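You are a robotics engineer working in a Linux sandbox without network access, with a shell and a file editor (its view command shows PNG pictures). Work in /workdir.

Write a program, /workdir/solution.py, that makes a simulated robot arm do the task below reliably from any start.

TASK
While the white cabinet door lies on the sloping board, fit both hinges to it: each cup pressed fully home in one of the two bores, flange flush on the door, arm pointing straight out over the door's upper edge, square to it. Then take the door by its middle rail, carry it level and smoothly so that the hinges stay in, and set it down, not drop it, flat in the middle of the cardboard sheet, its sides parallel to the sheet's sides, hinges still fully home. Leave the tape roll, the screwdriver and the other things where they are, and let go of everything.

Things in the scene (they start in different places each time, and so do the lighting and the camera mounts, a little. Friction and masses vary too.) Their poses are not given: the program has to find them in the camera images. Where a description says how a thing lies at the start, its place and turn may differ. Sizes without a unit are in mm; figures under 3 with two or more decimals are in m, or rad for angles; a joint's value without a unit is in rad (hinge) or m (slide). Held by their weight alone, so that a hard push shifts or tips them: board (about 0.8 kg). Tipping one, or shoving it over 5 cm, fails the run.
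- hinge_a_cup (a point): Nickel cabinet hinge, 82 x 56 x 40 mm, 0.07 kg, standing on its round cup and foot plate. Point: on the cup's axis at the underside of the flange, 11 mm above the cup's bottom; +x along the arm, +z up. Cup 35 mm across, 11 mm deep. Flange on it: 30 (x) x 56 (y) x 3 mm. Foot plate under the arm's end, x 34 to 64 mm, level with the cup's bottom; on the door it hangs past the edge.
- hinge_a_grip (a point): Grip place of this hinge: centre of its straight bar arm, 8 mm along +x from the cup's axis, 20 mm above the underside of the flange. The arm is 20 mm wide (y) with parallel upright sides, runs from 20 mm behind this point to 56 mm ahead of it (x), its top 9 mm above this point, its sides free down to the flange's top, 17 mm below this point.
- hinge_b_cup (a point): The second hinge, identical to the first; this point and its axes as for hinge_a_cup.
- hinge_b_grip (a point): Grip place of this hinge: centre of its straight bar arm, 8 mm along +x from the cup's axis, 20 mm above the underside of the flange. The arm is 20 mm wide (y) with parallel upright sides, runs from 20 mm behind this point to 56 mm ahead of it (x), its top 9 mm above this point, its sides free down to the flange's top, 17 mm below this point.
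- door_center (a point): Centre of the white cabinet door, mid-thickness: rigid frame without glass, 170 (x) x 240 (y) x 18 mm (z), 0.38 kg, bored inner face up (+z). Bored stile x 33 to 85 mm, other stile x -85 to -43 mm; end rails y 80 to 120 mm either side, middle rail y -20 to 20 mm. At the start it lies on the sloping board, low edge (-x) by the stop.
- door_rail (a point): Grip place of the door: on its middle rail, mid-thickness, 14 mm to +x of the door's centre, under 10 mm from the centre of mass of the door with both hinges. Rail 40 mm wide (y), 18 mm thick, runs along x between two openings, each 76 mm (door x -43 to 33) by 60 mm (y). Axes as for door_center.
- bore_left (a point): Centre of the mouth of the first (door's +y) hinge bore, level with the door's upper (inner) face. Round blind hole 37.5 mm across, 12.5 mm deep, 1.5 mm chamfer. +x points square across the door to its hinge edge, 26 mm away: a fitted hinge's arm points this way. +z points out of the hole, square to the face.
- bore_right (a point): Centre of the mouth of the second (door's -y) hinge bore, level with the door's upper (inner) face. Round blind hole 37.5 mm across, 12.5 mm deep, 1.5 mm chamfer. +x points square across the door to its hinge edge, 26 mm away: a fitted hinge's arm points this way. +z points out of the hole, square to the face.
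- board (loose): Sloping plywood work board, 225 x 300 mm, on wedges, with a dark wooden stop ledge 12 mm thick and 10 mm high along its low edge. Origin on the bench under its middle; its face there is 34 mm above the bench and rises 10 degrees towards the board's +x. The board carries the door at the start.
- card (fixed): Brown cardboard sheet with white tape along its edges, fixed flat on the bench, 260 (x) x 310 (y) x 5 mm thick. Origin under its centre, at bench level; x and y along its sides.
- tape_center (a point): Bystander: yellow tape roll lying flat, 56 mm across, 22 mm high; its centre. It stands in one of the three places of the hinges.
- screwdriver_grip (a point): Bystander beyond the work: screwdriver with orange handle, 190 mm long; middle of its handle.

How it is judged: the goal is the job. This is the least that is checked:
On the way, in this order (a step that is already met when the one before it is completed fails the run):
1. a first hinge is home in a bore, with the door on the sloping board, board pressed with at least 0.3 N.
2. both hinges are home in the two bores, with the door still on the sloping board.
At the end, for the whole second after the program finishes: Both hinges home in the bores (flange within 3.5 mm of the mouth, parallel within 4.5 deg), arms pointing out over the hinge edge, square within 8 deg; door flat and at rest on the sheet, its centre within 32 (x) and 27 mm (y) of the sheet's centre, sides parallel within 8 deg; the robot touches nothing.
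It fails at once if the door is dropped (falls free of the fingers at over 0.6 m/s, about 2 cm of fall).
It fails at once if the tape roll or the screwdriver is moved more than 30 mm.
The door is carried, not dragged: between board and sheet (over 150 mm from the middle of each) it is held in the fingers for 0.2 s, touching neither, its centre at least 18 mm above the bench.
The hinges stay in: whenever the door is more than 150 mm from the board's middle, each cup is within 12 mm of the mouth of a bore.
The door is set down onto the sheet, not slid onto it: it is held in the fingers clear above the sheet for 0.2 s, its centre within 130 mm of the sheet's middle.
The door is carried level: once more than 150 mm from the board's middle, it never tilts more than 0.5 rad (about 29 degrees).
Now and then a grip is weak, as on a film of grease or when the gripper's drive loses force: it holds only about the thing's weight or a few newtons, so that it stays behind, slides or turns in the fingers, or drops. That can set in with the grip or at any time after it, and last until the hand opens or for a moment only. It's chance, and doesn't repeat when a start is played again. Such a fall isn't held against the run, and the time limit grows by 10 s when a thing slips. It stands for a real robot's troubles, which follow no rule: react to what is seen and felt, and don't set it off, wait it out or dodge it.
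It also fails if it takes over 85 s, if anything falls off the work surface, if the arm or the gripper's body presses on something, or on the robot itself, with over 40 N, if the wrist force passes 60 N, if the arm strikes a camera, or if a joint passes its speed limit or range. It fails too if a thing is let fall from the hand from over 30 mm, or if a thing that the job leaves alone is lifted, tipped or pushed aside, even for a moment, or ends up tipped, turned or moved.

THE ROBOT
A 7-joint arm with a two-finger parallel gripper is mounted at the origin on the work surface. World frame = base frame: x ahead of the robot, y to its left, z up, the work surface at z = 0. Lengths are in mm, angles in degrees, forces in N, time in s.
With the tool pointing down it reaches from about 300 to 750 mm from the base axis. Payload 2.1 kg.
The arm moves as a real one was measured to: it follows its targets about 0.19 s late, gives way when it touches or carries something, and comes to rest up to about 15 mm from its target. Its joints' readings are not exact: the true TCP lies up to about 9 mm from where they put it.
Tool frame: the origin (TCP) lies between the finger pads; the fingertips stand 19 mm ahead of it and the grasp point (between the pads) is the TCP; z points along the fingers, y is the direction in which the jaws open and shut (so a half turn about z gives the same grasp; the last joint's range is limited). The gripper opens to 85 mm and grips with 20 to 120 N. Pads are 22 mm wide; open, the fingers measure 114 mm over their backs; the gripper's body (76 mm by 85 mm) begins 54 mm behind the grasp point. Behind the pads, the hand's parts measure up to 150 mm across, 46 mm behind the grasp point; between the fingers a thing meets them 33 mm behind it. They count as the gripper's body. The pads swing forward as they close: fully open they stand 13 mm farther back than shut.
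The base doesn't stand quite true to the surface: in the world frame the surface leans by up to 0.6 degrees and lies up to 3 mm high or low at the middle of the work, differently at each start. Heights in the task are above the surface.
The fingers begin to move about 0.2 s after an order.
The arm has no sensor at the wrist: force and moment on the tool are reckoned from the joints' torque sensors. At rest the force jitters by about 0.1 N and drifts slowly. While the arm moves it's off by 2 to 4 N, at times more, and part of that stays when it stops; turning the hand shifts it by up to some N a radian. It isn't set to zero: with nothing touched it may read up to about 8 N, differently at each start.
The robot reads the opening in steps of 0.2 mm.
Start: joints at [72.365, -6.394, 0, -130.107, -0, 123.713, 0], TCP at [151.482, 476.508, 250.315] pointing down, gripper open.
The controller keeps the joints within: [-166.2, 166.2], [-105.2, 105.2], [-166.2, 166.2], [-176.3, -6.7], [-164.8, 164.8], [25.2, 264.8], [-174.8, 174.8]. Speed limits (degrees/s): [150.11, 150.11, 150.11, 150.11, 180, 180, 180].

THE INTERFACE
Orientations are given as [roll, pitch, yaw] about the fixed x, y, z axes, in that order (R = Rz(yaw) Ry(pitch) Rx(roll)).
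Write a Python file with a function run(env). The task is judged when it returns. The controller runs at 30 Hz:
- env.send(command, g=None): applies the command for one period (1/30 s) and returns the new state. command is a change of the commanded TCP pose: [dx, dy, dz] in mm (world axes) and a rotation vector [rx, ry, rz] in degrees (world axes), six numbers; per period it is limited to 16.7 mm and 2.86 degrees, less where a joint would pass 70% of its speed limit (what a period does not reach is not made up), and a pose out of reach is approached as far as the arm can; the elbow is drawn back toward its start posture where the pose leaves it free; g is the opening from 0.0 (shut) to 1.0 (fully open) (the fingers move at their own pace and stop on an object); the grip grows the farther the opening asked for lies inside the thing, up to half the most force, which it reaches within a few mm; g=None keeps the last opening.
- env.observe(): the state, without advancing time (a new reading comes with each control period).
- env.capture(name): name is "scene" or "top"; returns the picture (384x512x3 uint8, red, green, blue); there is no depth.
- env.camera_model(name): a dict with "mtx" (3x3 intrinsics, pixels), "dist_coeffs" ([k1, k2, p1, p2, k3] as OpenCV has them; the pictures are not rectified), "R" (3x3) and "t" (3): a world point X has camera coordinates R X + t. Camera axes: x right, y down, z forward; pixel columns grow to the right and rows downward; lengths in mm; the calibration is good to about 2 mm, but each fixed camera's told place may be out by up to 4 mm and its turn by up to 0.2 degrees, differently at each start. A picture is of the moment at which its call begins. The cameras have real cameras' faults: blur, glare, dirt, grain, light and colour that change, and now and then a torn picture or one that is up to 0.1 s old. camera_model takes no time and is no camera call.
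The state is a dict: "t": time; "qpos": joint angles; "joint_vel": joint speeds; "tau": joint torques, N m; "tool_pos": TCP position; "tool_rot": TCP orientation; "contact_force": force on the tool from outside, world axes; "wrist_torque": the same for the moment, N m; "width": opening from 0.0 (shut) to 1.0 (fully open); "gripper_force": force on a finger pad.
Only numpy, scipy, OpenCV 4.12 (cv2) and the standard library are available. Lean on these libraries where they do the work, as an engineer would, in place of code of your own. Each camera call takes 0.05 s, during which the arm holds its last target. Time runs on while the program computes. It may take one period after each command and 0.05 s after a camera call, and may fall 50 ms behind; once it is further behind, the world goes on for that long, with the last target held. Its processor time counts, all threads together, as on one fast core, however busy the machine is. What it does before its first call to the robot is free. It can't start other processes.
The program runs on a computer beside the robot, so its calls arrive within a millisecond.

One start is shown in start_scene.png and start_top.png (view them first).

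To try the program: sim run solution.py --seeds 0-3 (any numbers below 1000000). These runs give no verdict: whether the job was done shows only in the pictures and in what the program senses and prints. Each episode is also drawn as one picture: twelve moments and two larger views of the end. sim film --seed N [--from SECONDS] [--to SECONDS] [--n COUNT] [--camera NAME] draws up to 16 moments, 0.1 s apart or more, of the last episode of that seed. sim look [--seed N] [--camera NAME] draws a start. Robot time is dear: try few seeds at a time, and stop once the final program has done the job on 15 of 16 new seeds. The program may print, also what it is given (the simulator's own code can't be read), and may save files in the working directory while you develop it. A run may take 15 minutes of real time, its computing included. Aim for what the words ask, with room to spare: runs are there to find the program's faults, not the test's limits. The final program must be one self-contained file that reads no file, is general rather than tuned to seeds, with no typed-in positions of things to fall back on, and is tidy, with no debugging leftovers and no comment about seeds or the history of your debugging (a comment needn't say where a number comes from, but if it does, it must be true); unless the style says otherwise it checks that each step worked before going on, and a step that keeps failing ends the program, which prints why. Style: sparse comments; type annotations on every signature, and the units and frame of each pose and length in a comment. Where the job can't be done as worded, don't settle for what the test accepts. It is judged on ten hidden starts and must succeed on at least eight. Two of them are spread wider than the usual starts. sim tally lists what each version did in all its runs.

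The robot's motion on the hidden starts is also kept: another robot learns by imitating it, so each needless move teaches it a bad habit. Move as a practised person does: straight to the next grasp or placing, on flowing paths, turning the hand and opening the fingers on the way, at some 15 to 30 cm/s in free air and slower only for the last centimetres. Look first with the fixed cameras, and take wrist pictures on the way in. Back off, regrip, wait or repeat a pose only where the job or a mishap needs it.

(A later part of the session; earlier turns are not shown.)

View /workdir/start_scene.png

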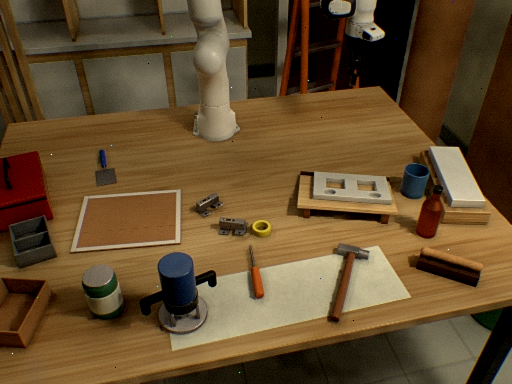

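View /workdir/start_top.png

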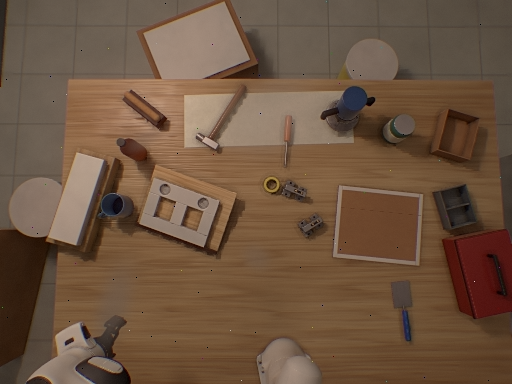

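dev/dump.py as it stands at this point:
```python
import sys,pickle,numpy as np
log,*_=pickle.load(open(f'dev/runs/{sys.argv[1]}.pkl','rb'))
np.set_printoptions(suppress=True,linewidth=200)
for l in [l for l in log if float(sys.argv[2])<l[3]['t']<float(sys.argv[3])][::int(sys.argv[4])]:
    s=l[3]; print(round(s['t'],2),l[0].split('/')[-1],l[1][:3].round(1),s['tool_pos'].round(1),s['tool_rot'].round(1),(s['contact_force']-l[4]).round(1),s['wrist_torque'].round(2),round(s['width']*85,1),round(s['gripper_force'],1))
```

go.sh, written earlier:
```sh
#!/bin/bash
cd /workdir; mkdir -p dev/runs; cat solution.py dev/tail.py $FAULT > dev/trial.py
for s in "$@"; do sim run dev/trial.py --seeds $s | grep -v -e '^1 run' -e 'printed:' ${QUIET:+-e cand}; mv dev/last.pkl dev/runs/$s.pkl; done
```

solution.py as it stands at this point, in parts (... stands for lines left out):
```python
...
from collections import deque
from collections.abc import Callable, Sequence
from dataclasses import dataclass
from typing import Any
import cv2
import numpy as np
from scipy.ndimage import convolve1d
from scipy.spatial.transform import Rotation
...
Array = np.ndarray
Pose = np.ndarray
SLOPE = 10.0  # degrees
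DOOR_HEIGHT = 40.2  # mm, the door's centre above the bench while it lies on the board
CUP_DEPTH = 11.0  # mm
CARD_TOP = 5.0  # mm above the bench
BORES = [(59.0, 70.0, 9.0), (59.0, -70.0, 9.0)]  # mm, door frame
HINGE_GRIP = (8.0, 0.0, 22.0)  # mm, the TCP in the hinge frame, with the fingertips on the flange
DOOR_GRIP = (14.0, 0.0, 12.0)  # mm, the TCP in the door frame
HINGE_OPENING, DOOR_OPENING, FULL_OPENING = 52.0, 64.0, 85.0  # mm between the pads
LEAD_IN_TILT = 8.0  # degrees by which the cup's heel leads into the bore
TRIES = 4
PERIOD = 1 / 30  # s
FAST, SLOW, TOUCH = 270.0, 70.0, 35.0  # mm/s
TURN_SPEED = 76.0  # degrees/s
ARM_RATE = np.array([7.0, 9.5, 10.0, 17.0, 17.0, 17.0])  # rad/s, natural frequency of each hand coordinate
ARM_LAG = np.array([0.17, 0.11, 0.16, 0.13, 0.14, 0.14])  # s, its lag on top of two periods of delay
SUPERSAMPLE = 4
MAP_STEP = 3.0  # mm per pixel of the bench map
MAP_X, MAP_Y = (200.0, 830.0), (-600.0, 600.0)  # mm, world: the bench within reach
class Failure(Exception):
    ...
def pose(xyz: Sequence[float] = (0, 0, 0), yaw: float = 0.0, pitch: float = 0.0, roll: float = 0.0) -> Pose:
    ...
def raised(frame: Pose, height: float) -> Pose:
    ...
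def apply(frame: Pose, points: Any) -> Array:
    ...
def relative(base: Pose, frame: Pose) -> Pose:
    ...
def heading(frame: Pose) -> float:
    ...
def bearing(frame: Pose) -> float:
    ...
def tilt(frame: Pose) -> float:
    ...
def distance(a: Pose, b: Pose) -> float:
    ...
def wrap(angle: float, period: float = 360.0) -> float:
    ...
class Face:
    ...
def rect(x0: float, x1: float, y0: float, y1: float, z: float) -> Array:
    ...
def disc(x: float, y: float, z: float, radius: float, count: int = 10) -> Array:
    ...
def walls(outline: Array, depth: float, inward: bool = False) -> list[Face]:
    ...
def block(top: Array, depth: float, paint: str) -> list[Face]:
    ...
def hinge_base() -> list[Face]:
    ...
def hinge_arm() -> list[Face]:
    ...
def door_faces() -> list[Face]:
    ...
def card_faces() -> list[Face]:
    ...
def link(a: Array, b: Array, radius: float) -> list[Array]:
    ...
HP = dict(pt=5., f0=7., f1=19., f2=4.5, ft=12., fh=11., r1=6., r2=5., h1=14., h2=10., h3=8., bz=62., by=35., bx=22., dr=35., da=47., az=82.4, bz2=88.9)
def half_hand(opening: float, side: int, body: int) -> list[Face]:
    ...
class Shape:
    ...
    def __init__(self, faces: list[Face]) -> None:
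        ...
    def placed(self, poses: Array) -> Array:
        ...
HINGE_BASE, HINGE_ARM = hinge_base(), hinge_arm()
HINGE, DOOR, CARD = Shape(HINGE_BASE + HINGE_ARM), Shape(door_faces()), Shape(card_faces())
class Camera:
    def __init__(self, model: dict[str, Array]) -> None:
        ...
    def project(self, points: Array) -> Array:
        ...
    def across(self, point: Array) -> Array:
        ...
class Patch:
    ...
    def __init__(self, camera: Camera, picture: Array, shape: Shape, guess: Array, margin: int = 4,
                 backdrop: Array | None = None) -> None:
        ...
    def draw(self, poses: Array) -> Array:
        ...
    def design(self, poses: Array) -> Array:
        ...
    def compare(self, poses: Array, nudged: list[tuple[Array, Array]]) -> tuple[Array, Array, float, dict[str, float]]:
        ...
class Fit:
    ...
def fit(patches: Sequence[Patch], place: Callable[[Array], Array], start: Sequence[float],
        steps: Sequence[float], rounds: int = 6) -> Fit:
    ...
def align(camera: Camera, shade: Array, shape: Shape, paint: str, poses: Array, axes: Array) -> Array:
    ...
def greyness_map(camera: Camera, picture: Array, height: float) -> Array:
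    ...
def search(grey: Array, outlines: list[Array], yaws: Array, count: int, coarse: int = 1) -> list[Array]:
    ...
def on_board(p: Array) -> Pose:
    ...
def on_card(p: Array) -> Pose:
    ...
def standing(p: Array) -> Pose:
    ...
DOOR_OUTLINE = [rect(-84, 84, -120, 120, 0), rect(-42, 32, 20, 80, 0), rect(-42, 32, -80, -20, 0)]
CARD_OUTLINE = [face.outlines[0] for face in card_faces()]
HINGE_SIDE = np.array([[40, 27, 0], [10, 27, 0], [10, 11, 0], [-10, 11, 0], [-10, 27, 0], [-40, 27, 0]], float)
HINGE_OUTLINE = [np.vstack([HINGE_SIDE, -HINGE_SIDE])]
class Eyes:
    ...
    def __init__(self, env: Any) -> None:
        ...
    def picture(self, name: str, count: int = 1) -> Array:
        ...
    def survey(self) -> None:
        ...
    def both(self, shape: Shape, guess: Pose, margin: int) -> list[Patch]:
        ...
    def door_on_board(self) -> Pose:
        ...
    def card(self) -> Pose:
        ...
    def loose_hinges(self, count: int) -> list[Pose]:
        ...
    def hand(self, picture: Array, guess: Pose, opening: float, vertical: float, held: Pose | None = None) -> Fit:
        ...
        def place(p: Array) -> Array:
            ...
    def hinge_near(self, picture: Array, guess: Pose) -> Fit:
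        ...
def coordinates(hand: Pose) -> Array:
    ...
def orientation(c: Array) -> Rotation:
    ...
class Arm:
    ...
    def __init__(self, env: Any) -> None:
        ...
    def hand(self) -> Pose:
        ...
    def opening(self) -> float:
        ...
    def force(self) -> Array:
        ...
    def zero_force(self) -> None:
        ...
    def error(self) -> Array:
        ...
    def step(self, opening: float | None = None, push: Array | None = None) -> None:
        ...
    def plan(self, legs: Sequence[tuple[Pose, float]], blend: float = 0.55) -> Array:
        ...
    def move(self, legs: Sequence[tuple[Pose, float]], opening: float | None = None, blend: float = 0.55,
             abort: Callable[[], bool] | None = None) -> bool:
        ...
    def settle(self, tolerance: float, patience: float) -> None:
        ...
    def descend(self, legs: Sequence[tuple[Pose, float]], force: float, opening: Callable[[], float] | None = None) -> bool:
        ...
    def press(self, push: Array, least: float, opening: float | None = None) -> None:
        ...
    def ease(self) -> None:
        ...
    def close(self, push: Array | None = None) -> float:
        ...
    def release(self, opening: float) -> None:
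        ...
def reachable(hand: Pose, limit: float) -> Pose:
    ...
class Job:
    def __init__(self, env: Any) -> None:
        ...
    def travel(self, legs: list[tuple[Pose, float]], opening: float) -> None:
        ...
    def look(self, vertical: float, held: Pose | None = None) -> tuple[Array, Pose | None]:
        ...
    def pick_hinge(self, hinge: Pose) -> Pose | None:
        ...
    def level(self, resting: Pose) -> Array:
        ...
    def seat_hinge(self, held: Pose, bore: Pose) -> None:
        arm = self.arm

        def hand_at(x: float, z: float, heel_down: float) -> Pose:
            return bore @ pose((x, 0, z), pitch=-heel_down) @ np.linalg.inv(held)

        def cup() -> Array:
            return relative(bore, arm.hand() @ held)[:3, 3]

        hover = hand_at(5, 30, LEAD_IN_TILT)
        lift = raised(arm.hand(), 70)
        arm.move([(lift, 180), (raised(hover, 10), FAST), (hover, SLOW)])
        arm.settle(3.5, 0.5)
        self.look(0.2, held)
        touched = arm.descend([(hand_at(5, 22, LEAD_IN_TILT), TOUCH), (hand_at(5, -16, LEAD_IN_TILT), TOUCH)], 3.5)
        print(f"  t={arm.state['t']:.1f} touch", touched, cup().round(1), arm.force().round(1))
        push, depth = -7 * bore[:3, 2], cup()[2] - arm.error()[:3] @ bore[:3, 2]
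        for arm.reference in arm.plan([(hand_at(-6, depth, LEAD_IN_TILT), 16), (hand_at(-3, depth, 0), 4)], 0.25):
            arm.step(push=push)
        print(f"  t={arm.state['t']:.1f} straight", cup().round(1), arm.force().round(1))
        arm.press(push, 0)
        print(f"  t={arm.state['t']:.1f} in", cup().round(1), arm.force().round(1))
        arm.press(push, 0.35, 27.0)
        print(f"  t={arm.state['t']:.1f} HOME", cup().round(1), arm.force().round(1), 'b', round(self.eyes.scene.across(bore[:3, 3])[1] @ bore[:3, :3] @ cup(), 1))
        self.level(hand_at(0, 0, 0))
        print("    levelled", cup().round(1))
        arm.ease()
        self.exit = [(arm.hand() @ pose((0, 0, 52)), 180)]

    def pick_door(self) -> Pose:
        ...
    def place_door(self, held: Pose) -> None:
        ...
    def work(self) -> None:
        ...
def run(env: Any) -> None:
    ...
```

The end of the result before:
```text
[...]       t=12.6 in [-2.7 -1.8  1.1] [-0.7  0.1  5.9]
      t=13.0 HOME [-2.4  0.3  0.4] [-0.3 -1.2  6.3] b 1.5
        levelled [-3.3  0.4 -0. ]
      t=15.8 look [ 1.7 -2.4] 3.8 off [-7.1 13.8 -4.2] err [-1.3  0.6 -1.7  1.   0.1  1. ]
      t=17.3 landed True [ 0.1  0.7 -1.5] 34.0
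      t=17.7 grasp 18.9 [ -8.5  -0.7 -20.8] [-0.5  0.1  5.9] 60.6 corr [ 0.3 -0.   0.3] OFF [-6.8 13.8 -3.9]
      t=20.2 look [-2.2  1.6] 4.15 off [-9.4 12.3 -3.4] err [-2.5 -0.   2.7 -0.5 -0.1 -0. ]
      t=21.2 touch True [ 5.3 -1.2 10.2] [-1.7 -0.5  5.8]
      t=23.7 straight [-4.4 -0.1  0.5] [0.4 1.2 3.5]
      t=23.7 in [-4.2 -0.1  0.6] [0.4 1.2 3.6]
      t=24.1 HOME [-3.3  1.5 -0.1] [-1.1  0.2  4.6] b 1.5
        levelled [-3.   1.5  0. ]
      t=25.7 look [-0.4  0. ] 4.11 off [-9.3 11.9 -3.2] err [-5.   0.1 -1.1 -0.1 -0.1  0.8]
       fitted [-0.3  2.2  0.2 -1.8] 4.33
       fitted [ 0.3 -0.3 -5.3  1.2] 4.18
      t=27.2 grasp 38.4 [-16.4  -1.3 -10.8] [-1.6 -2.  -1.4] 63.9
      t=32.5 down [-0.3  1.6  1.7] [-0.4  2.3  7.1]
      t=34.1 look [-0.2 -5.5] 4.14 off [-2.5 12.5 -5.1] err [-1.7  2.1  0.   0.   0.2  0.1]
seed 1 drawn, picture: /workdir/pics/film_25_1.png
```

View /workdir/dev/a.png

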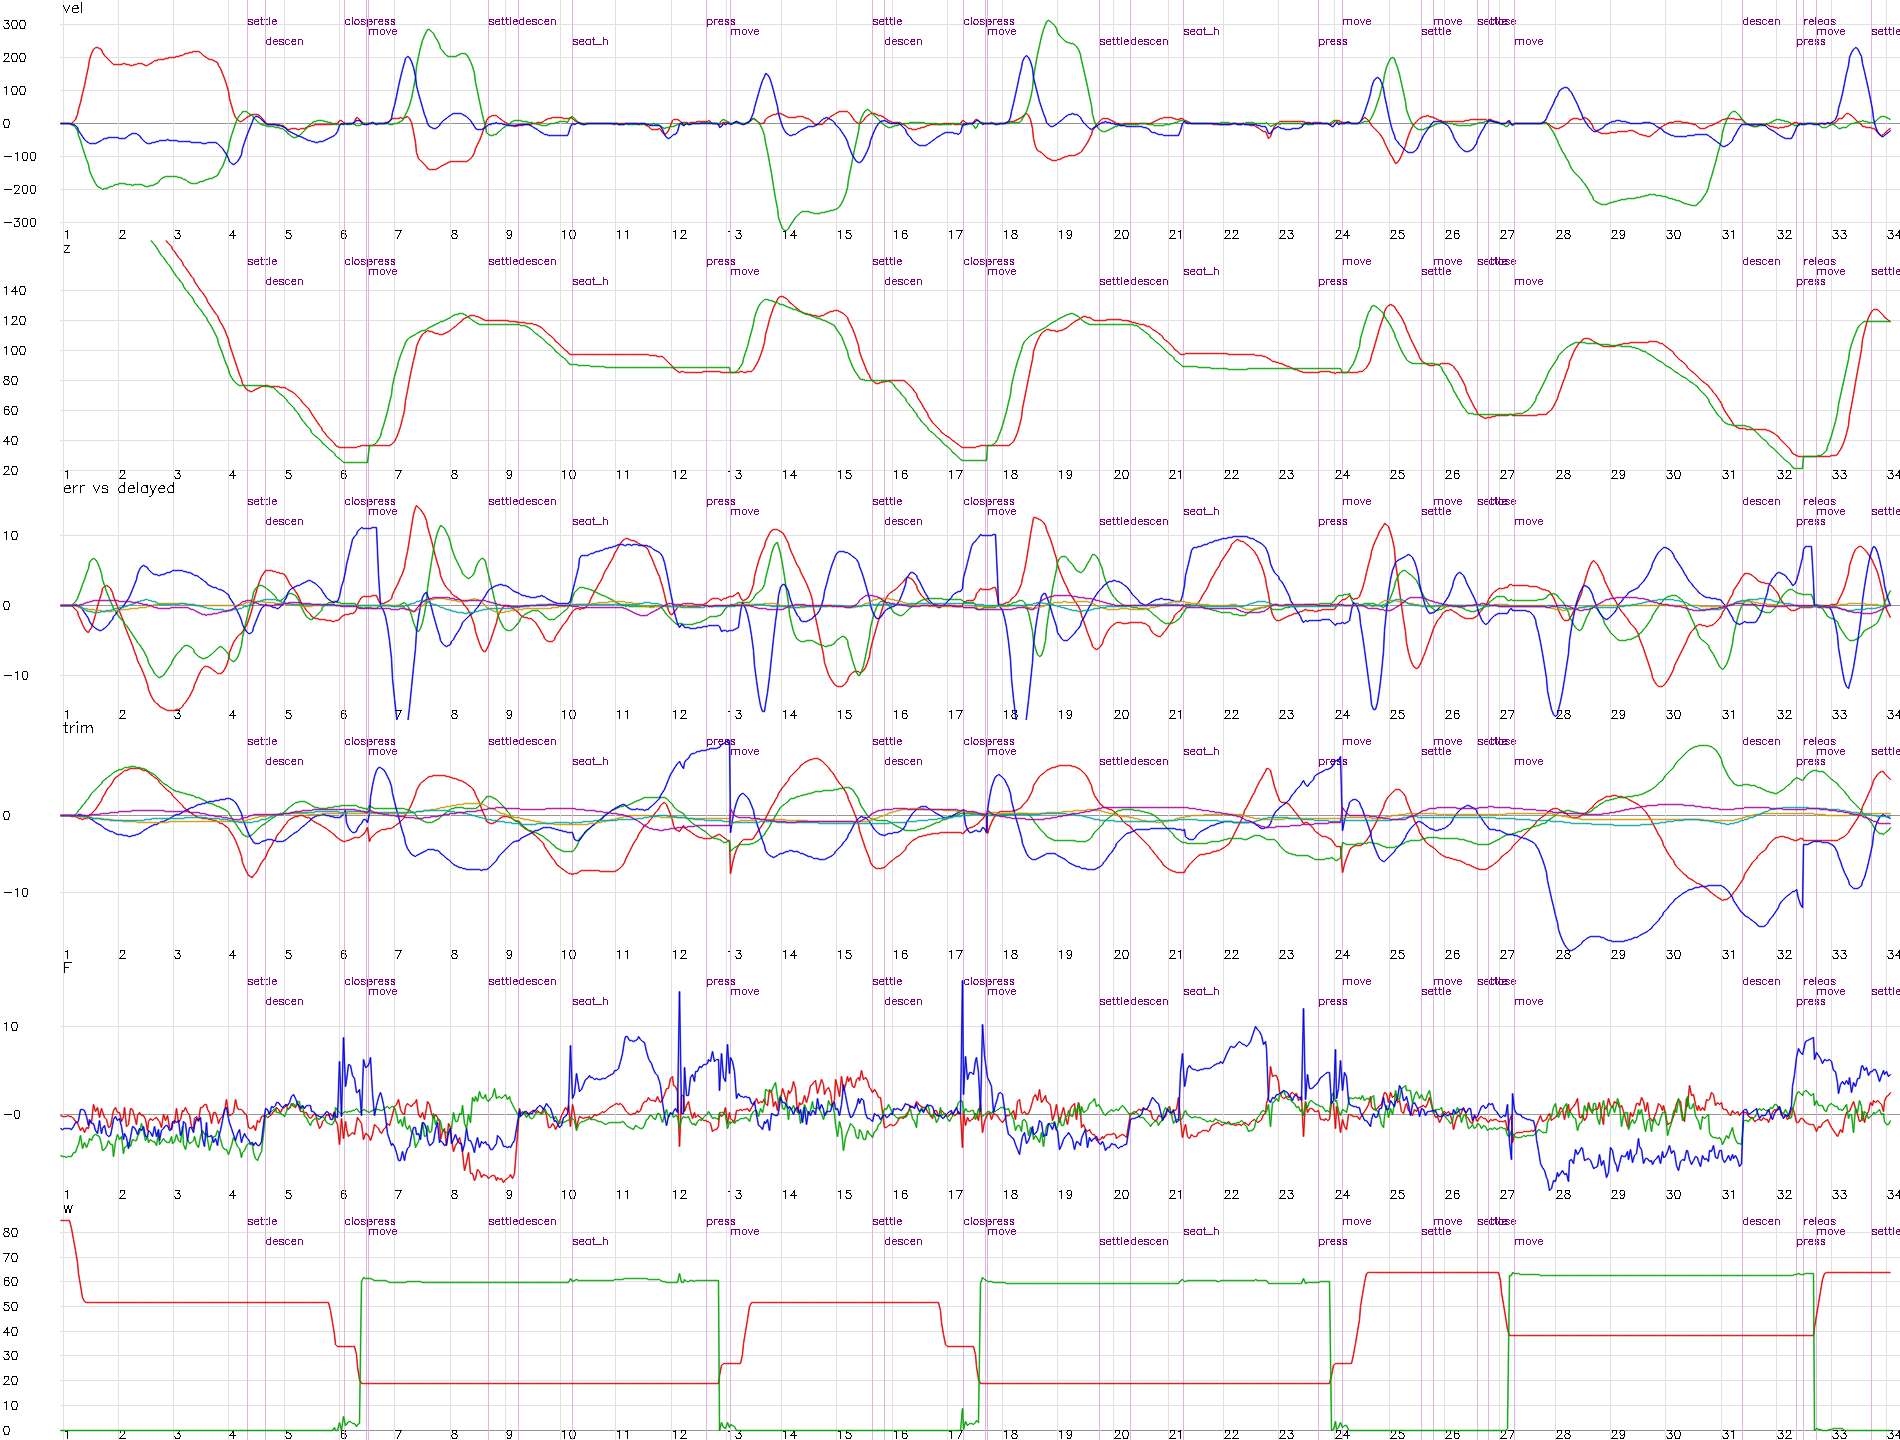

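```bash
cd /workdir; python - <<'E'
s=open('solution.py').read()
a=s.index("        for arm.reference in arm.plan([(hand_at(-6"); b=s.index("""        print(f"  t={arm.state['t']:.1f} in",""")
s=s[:a]+'''        for arm.reference in arm.plan([(hand_at(-7, depth, LEAD_IN_TILT), 22), (hand_at(-6, depth, 0), 7)], 0.25):
            arm.step(push=push)
        print(f"  t={arm.state['t']:.1f} straight", cup().round(1), arm.force().round(1))
        for _ in range(30):
            if cup()[2] < 4:
                break
            arm.step(push=push)
        arm.reference[:3] += bore[:3, 0] * (bore[:3, 0] @ arm.error()[:3])
'''+s[b:]
s=s.replace("hand_at(5,","hand_at(4,")
open('solution.py','w').write(s)
E
QUIET=1 dev/go.sh 2 3 4 5 | grep -v -e card -e drawn
```

```text
seed 2: ran (34.42 s, 0.45 s of it while the program computed)
  peaks (forces smoothed over 0.04 s; joint_speed as a share of its limit): {'wrist_N': 9.9, 'joint_speed': 0.57}
    door [473.6 289.2  -6. ] [-4.   3.   0.5] 4.75 5.11
    hinge [707.  -33.7 328.4  -2.1] 4.13
    hinge [562.5  47.  136.2  -2.1] 3.82
      t=4.2 look [ 6.3 -1.3] 3.87 off [ 2.6  5.9 -0.7] err [ 3.4  0.4 -1.6  0.9  0.1  0.2]
      t=5.6 landed True [1.3 1.2 2.9] 34.0
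      t=6.0 grasp 18.9 [-13.2  -3.5 -20.9] [-2.4  0.2  8.1] 60.7 corr [-4.5  1.  -4. ] OFF [-1.8  6.9 -4.7]
      t=9.4 look [-1.6  0.8] 3.83 off [-3.5  6.  -4.4] err [ 5.3 -0.5 -1.3 -0.7 -0.6 -0.4]
      t=10.4 touch True [ 2.5 -1.2 11.3] [-1.7 -0.2  5.7]
      t=11.8 straight [-8.8 -2.5  7.8] [3.  1.4 1.6]
      t=11.9 in [-7.5 -2.5  3.7] [1.3 1.1 1.5]
      t=12.3 HOME [-7.5 -0.6  0.8] [ 0.9 -0.9  3.8] b 3.6
        levelled [-9.  -0.1  0. ]
      t=15.3 look [ 2.3 -2.9] 2.9 off [-0.8  8.3 -6.2] err [2.  1.5 0.5 0.7 0.3 0.5]
      t=16.8 landed True [-0.8 -0.6 -1.9] 34.0
      t=17.3 grasp 18.9 [ -8.    0.3 -20.8] [-1.7 -0.8  5.7] 60.7 corr [ 0.7 -0.1  0.8] OFF [-0.1  8.1 -5.4]
      t=19.9 look [-2.9  2.8] 4.54 off [-4.4  6.6 -4.4] err [-2.4 -1.3  2.  -0.1 -0.1 -0. ]
      t=20.9 touch True [ 2.7  0.1 10.5] [-1.8 -0.5  4. ]
      t=22.2 straight [-6.1 -1.3  6. ] [2.3 1.4 2.1]
      t=22.3 in [-5.7 -1.4  3.4] [1.3 0.7 1.8]
      t=22.8 HOME [-5.4  0.2 -0.7] [-0.5 -3.2  3.5] b 1.8
        levelled [-4.1 -0.1  0. ]
      t=24.4 look [-0.4 -0.5] 4.39 off [-2.8  5.6 -3.7] err [-4.3 -1.3 -1.1 -0.2 -0.2  0.8]
       fitted [-1.8  0.7 -1.  -0.9] 4.42
       fitted [-1.9  0.8 -1.8 -0.1] 4.77
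      t=25.9 grasp 38.4 [-16.7  -1.3 -11. ] [-1.8  0.1 -1. ] 64.3
      t=31.4 down [-0.9  1.7 -1.1] [-1.9  2.8 10.1]
      t=33.0 look [-1.1 -5.1] 3.32 off [ 3.5  5.1 -5.4] err [-1.8  2.6  0.3 -0.   0.2  0. ]
seed 3: ran (35.54 s, 0.51 s of it while the program computed)
  peaks (forces smoothed over 0.04 s; joint_speed as a share of its limit): {'wrist_N': 12.87, 'joint_speed': 0.3}
    door [436.6 269.5  -6.5] [ 6.  -1.5  0.7] 4.86 4.4
    hinge [514.3 -91.7 218.9  -0.3] 4.0
    hinge [452.4  54.4 266.4  -1. ] 3.75
      t=4.1 look [3.2 6.8] 3.17 off [-5.1  4.6  3.9] err [ 2.5 -0.7 -1.  -0.3 -0.3  0.1]
      t=5.6 landed True [-0.3  0.5  2.7] 34.0
      t=6.1 grasp 18.9 [ -6.8   4.1 -20.9] [-0.3 -0.4  4.8] 62.6 corr [-4.7  1.2 -3.9] OFF [-9.8  5.8  0.1]
      t=8.8 look [-1.3 -1.6] 3.71 off [-8.5  3.7 -0.5] err [ 4.8  1.9 -2.8  0.3 -0.2 -0. ]
      t=9.8 touch True [ 2.7 -3.  11.8] [-0.7 -0.8  6.6]
      t=11.1 straight [-6.7  0.3  1.7] [-0.9  0.3  2.6]
      t=11.1 in [-6.7  0.3  1.7] [-0.9  0.3  2.6]
      t=11.5 HOME [-5.9  0.6  0.7] [-2.2 -1.4  5.7] b 3.2
        levelled [-7.2  1.  -0. ]
      t=14.6 look [ 1.8 -2.6] 2.7 off [-6.3  5.7 -2.2] err [-1.3 -0.  -2.5 -0.3  0.1  0.9]
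      t=16.1 landed True [ 1.1 -0.6 -3.1] 34.0
      t=16.5 grasp 18.9 [ -7.6  -0.9 -20.8] [-2.9 -1.   6.6] 60.7 corr [ 2.1 -0.3  1.9] OFF [-4.2  5.4 -0.3]
      t=19.8 look [-2.3  1.4] 3.67 off [-6.6  3.8  0.2] err [-1.2 -0.4 -0.   0.2 -0.1  0. ]
      t=20.6 touch True [ 3.7 -0.8 16.5] [-0.8 -0.7  3.5]
      t=21.9 straight [-3.3  0.2 16.8] [2.2 1.  6.1]
      t=22.9 in [-3.5  0.2 17.2] [1.7 0.1 7.3]
      t=24.0 HOME [-3.5  0.5  0.4] [-1.4 -0.1  3.4] b 2.0
        levelled [-4.1  0.6  0. ]
      t=25.6 look [-0.9 -0.5] 3.99 off [-6.9  2.9 -0.4] err [-4.3 -1.  -0.6 -0.1 -0.2  0.7]
       fitted [-2.3  0.6 -3.2 -2.1] 4.59
       fitted [ 1.   1.3 -2.5 -2.2] 4.86
      t=27.1 grasp 38.4 [-15.9  -1.6 -10.5] [-1.1 -0.6  1. ] 64.9
      t=32.5 down [-0.3  1.4  1.5] [-1.8  1.   4.2]
      t=34.1 look [ 3.5 -4.5] 3.93 off [-1.9  7.  -1.8] err [-1.6  1.4 -0.5  0.   0.1  0.1]
seed 4: ran (36.8 s, 0.6 s of it while the program computed)
  peaks (forces smoothed over 0.04 s; joint_speed as a share of its limit): {'wrist_N': 31.23, 'joint_speed': 0.64}
    door [408.3 221.7  12.3] [-9.7  2.9  0.4] 4.27 4.51
    hinge [507.6 -81.7 139.7  -1.4] 4.76
    hinge [580.  -20.4 289.6  -1.9] 4.24
      t=4.4 look [ 4.5 -1.9] 3.79 off [ 2.5  4.1 -1. ] err [ 2.6  0.4 -1.8 -0.2 -0.1  0.3]
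      t=5.6 landed True [-0.4 -1.5  6.1] 35.0
      t=6.0 grasp 18.9 [ -3.2   9.1 -20.5] [-1.7  0.4  6.7] 61.5 corr [-8.6  1.5 -7.5] OFF [-6.1  5.7 -8.6]
      t=8.7 look [-1.2  3.9] 4.32 off [-11.1   6.4  -7.1] err [-1.2 -0.6 -0.3  0.2 -0.1  0.1]
      t=9.7 touch True [ 3.2  0.5 10.3] [-0.9 -0.8  4.6]
      t=11.0 straight [-3.8  0.3 10.2] [0.9 3.5 4.1]
      t=12.0 in [-4.   0.3 10.2] [0.9 1.5 6.8]
      t=12.4 HOME [-4.6  2.1  9.7] [0.5 1.  7.9] b 10.8
        levelled [-21.6  12.6   0. ]
      t=15.3 look [-6.6 -6.1] 5.06 off [-21.3   6.2 -21.5] err [-0.8  0.6 -2.1  1.3  0.1  1.1]
      t=17.2 landed True [  2.2   0.9 -14.5] 34.0
      t=17.6 grasp 18.9 [  2.5   8.2 -20.8] [0.7 0.7 3.8] 59.8 corr [15.6 -1.4 13.3] OFF [-5.7  4.8 -8.2]
      t=20.9 look [-1.6  4.1] 3.33 off [-11.    4.7  -6.8] err [-2.3 -0.7  0.3 -0.7 -0.2 -0.1]
      t=21.6 touch True [ 7.   0.8 27.1] [-0.5  0.5  3.7]
      t=22.9 straight [ 9.5 -2.  29.1] [4.6 0.4 5.7]
      t=23.9 in [10.  -2.2 29.7] [ 4.6 -0.8  7.8]
      t=24.7 HOME [ 4.2 -0.6 10. ] [-0.1 -0.5  3.8] b 7.0
        levelled [-13.3   8.3  -0.1]
      t=26.2 look [0.7 0.8] 3.55 off [-28.8  10.9 -19.4] err [-6.5  1.4  0.9 -0.1 -0.   0.5]
       fitted [  3.5  -8.5 -20.7 -11.6] 2.84
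       fitted [-4.5  3.8 -4.7  3.9] 2.51
      t=28.1 grasp 0.2 [-19.3  -4.2 -16.2] [-8.2 -2.2 18.2] 10.2
      t=34.0 down [ -2.9   1.5 -17.6] [-1.7  1.2  4.6]
      t=35.4 look [-15.1  -7.9] 3.65 off [-16.8  -2.4 -21.8] err [ 4.8 -3.7  4.2  0.  -0.4 -0.8]
seed 5: ran (35.05 s, 0.72 s of it while the program computed)
  peaks (forces smoothed over 0.04 s; joint_speed as a share of its limit): {'wrist_N': 11.99, 'joint_speed': 0.57}
    door [541.  338.6  18.2] [-2.3 -1.4  0.8] 4.77 5.14
    hinge [493.8  85.4 338.5  -3.3] 3.87
    hinge [ 499.6 -125.4  145.2   -5.3] 3.82
      t=4.0 look [3.1 2. ] 3.26 off [-0.9  3.5  1.2] err [ 2.7  0.1 -0.7 -0.5 -0.3 -0. ]
      t=5.4 landed True [-0.1  0.2  5.4] 34.0
      t=5.9 grasp 18.9 [  0.2   0.6 -20.9] [-0.2 -2.8  6.4] 61.5 corr [-7.9  2.2 -6.5] OFF [-8.8  5.7 -5.3]
      t=8.7 look [1.3 0.1] 3.99 off [-8.2  6.9 -5.3] err [ 6.   3.4 -2.3 -0.2 -0.2 -0.2]
      t=9.8 touch True [ 1.1 -1.6 12.9] [-0.9 -0.5  4.5]
      t=11.0 straight [0.  1.1 1. ] [1.7 2.7 2.7]
      t=11.0 in [0.  1.1 1. ] [1.7 2.7 2.7]
      t=11.4 HOME [-0.3 -1.1  0.2] [1.  1.  3.9] b -0.2
        levelled [-0.6 -0.7 -0. ]
      t=14.8 look [-1.9 -1.5] 3.37 off [-6.9  5.1 -6. ] err [-2.9 -3.2 -2.   0.8  0.5  0.7]
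      t=16.2 landed True [ 0.4 -0.4 -1.7] 34.0
      t=16.7 grasp 18.9 [ -8.    0.6 -20.7] [1.4 0.3 6.3] 61.3 corr [ 0.5 -0.   0.4] OFF [-6.4  5.  -5.6]
      t=19.9 look [2. 0.] 4.11 off [-5.5  6.8 -5.6] err [ 4.7 -0.2 -1.1 -1.3 -0.4 -0.2]
      t=20.9 touch True [ 1.5 -0.3  8.8] [-4.3 -1.4  6. ]
      t=22.2 straight [-8.7 -0.9  5. ] [ 1.5  2.4 -1.1]
      t=22.3 in [-8.4 -1.   3.5] [ 1.   3.  -1.3]
      t=22.9 HOME [-7.8  0.1 -0.9] [-0.6  0.5  3.5] b 1.6
        levelled [-6.6 -0.9  0. ]
      t=24.4 look [-1.7  1.9] 4.26 off [-7.1  5.7 -3.8] err [-5.4  0.1  3.8  0.1 -0.2  0.6]
       fitted [-1.3  2.4 -2.2 -4.6] 4.49
       fitted [-3.5  1.8 -1.7 -4.1] 4.15
      t=26.1 grasp 38.4 [-17.3  -0.3 -12.1] [-0.3  0.8 -3.8] 63.2
      t=32.0 down [-0.6  1.9 -3.4] [-2.   2.3 11. ]
      t=33.6 look [-3.5 -3.2] 4.16 off [-2.7  2.6 -5. ] err [-1.7  2.6  0.2 -0.   0.2 -0. ]
```

```bash
cd /workdir; python dev/p3.py 3; cp dev/b.png dev/b3.png; cp dev/a.png dev/a3.png; python dev/p3.py 4; python -c "
import cv2,numpy as np
cv2.imwrite('dev/b.png',np.vstack([cv2.imread('dev/b3.png')[:960],cv2.imread('dev/b.png')[:960]]))"; python dev/dump.py 3 16.3 20.8 6;  python dev/dump.py 4 17.3 22 6
```

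View /workdir/dev/b.png

```text
16.32 close [533.4 -87.   23.4] [534.  -87.8  32.1] [-179.7    0.3 -140.9] [-1.7  0.7  7.1] [0.14 0.1  0.09] 30.6 5.0
16.52 press [533.4 -87.   23.4] [535.2 -87.5  32.9] [-179.6    0.3 -141. ] [-2.9 -0.8  6.3] [-0.29  0.11  0.09] 18.9 60.7
16.73 move [535.2 -87.5  36.9] [535.4 -87.6  33. ] [-179.6    0.3 -141. ] [-3.7 -0.3  3.9] [-0.11  0.28  0.05] 18.9 60.0
16.93 move [535.2 -87.5  61.7] [535.9 -87.9  33.3] [-179.5    0.3 -141. ] [-3.  -0.1 -2.1] [-0.15  0.04  0.03] 18.9 59.2
17.12 move [534.6 -83.5  93.1] [537.4 -88.3  46.6] [-179.6    0.  -140.9] [-0.8  1.1 -3.4] [-0.08 -0.11  0.03] 18.9 59.2
17.32 move [530.8 -61.2 104.7] [542.5 -83.1  84.3] [-179.1    0.5 -138.5] [-1.7 -0.3 -1.3] [-0.19 -0.05  0.02] 19.1 45.9
17.52 move [525.6 -30.5 107.1] [539.4 -59.1 107.1] [-178.1    1.2 -127.9] [-0.8 -0.5 -2.8] [-0.12 -0.16  0.05] 18.5 65.5
17.73 move [520.4   0.4 109.4] [526.5 -26.2 107.4] [-177.1    1.  -113. ] [-0.3 -0.2 -1.6] [-0.14 -0.06  0.08] 18.5 65.7
17.93 move [515.2  31.2 111.6] [519.1   4.8 105.8] [-174.8    0.   -97.4] [ 0.  -0.6 -0.9] [-0.19 -0.03  0.07] 18.5 65.7
18.12 move [510.   62.1 113.9] [514.1  36.7 108.7] [-172.7   -2.1  -82. ] [ 0.5 -2.5 -1.4] [-0.26 -0.02  0.05] 18.5 65.7
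18.32 move [504.8  93.  116.1] [508.8  68.4 113. ] [-171.5   -5.1  -66.8] [ 1.5 -1.9 -1.1] [-0.2  -0.01  0.03] 18.5 65.7
18.52 move [499.6 123.8 118.4] [503.3  99.  116.2] [-171.6   -8.8  -51.8] [ 1.1 -2.3 -3.2] [-0.12  0.14 -0.03] 18.5 65.7
18.73 move [494.4 154.7 120.6] [498.1 129.5 118.5] [-173.2  -12.5  -36.8] [ 0.2 -0.6 -2.2] [-0.03  0.23 -0.05] 18.5 65.7
18.93 move [490.  180.8 120.5] [492.6 160.  120.6] [-176.1  -15.7  -21.6] [ 1.7 -1.5 -1.9] [-0.07  0.19 -0.1 ] 18.5 65.7
19.12 move [488.7 188.4 114.7] [485.8 183.9 121.5] [-179.2  -17.8   -9.8] [-0.2  0.2 -1.4] [ 0.05  0.33 -0.09] 18.5 65.7
19.32 move [488.7 188.5 113.1] [482.8 191.8 120.3] [179.7 -18.3  -5.9] [ 0.4 -0.7  0.2] [-0.04  0.22 -0.14] 18.5 65.7
19.52 settle [488.7 188.5 113.1] [484.1 190.1 116.1] [179.8 -18.1  -5.7] [ 0.4 -0.8 -0.7] [-0.06  0.28 -0.12] 18.5 65.7
19.73 settle [488.7 188.5 113.1] [487.1 188.1 113.3] [179.9 -18.   -5.9] [ 0.8 -0.3 -0.2] [-0.03  0.22 -0.09] 18.5 65.7
19.98 descen [489.3 188.8 111.9] [488.6 188.5 112.9] [179.9 -18.1  -5.9] [0.3 1.2 0.5] [ 0.01  0.2  -0.02] 18.5 65.7
20.18 descen [491.8 189.7 106. ] [489.4 188.8 112.3] [179.9 -18.1  -5.9] [-0.3  0.1  0.6] [-0.    0.24 -0.06] 18.5 65.7
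20.38 descen [493.4 189.9  99.3] [491.1 189.4 107.3] [-180.   -17.9   -5.8] [-1.1  0.8 -0.3] [ 0.03  0.34 -0.05] 18.5 65.7
20.57 descen [494.6 189.8  92.4] [493.1 189.2  99.3] [179.9 -17.9  -5.5] [-2.1 -1.   7.9] [-0.38  0.35 -0.16] 18.5 67.2
20.77 seat_h [492.3 190.   91.9] [495.2 190.7  99.8] [-180.   -18.4   -5.8] [-1.1 -1.2  3.6] [-0.23  0.34 -0.16] 18.5 66.4
17.32 close [541.5 -98.5  31.1] [540.8 -98.3  38.6] [179.8   0.1 139.7] [-3.9 -0.1 11.1] [-0.6   1.58 -0.16] 34.0 6.3
17.52 close [541.5 -98.5  31.1] [ 542.6 -100.3   39.5] [179.9   0.3 139.8] [1.9 1.4 2.7] [-0.07  0.02 -0.04] 20.8 2.9
17.72 move [ 543.4 -100.5   39.9] [ 543.4 -100.4   39.7] [179.8   0.4 139.8] [1.  0.4 3.7] [-0.45  0.35 -0.02] 18.9 60.1
17.92 move [ 543.4 -100.5   49.4] [ 543.8 -100.4   39.7] [179.8   0.4 139.8] [0.7 1.2 0.9] [-0.23  0.36 -0.02] 19.7 14.4
18.12 move [ 543.3 -100.3   80.1] [ 546.  -100.3   41.6] [179.7   0.5 139.8] [ 2.4  0.7 -2.3] [-0.26 -0.   -0.08] 19.7 13.1
18.32 move [540.9 -91.3 106.1] [550.1 -99.9  64.4] [179.7   0.4 139.3] [ 2.5 -1.3 -3.9] [-0.55  0.13 -0.18] 19.7 11.1
18.52 move [533.7 -64.3 112.3] [553.1 -93.6 101.4] [178.6   1.  133.5] [ 0.6 -2.4 -1.7] [-0.65  0.47 -0.23] 19.5 14.0
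18.72 move [525.5 -33.6 114.4] [540.7 -66.8 114.6] [177.7   0.8 121. ] [-0.3  0.3 -2.6] [-0.25  0.63 -0.14] 19.5 13.9
18.92 move [517.4  -3.  116.6] [527.4 -29.4 112.8] [176.2   0.4 106.4] [-1.8 -0.5 -1.4] [-0.43  0.78 -0.28] 19.5 14.0
19.12 move [509.2  27.7 118.7] [517.8   3.3 112.6] [173.9  -0.8  91.2] [-2.7 -0.3 -3.6] [-0.28  1.04 -0.32] 19.5 14.0
19.32 move [501.   58.3 120.9] [509.4  33.7 116.3] [172.1  -3.6  76. ] [-1.9  0.6 -2.4] [-0.17  0.97 -0.27] 19.5 14.0
19.52 move [492.8  89.  123. ] [501.   64.7 120.5] [171.6  -7.5  60.6] [-1.4  1.4 -2.5] [-0.27  0.89 -0.27] 18.3 65.7
19.72 move [484.7 119.6 125.2] [492.4  93.  122.8] [172.7 -11.2  45.3] [-2.7  0.7 -2.2] [-0.42  1.1  -0.43] 18.3 65.7
19.92 move [477.2 147.5 125.9] [484.  125.5 125. ] [175.1 -14.7  30.4] [-3.9  5.  -2.2] [ 0.5   1.41 -0.21] 18.3 65.6
20.12 move [474.4 158.3 120.4] [475.1 156.  125.8] [178.2 -17.1  17.8] [-3.6  5.8 -2.7] [ 0.57  1.4  -0.15] 18.3 65.6
20.32 move [474.3 158.6 117.9] [470.2 163.3 123.7] [179.7 -17.9  12.4] [-2.4  4.3 -2.3] [ 0.36  1.19 -0.11] 18.3 65.6
20.52 settle [474.3 158.6 117.9] [470.2 162.5 122.6] [180.  -18.   11.8] [-2.1  5.6 -1.8] [ 0.55  1.18 -0.1 ] 18.3 65.6
20.72 settle [474.3 158.6 117.9] [471.3 160.1 120.3] [-179.9  -18.1   11.5] [-2.9  5.6 -1.9] [ 0.6   1.31 -0.12] 18.3 65.6
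20.97 descen [474.3 158.6 117.9] [472.3 156.9 117.6] [179.9 -18.   12.1] [-1.   0.2  0.2] [ 0.53  1.53 -0.19] 18.3 65.6
21.17 descen [476.2 158.7 115.2] [472.7 156.1 117.2] [179.8 -18.   12.5] [-1.5  0.4  0.4] [ 0.63  1.74 -0.21] 18.3 65.6
21.37 descen [480.1 158.9 109.5] [474.1 157.2 115.9] [179.9 -18.1  12.6] [-0.7  0.1 -0.1] [ 0.55  1.72 -0.24] 18.3 65.6
21.57 descen [481.9 159.2 102.9] [480.3 159.4 114.4] [-179.8  -18.6   12.5] [-0.6  0.4  3.5] [ 0.64  1.33 -0.19] 18.3 66.1
21.77 seat_h [481.3 159.1 100.4] [486.1 161.1 113.3] [-179.6  -19.2   12.4] [-0.4 -0.3  8.3] [ 0.64  0.84 -0.17] 18.3 66.9
21.97 seat_h [477.2 158.1  99.7] [487.  161.5 113.4] [-179.6  -19.3   12.5] [ 0.2 -0.4  6.4] [ 0.54  0.92 -0.19] 18.3 66.6
```

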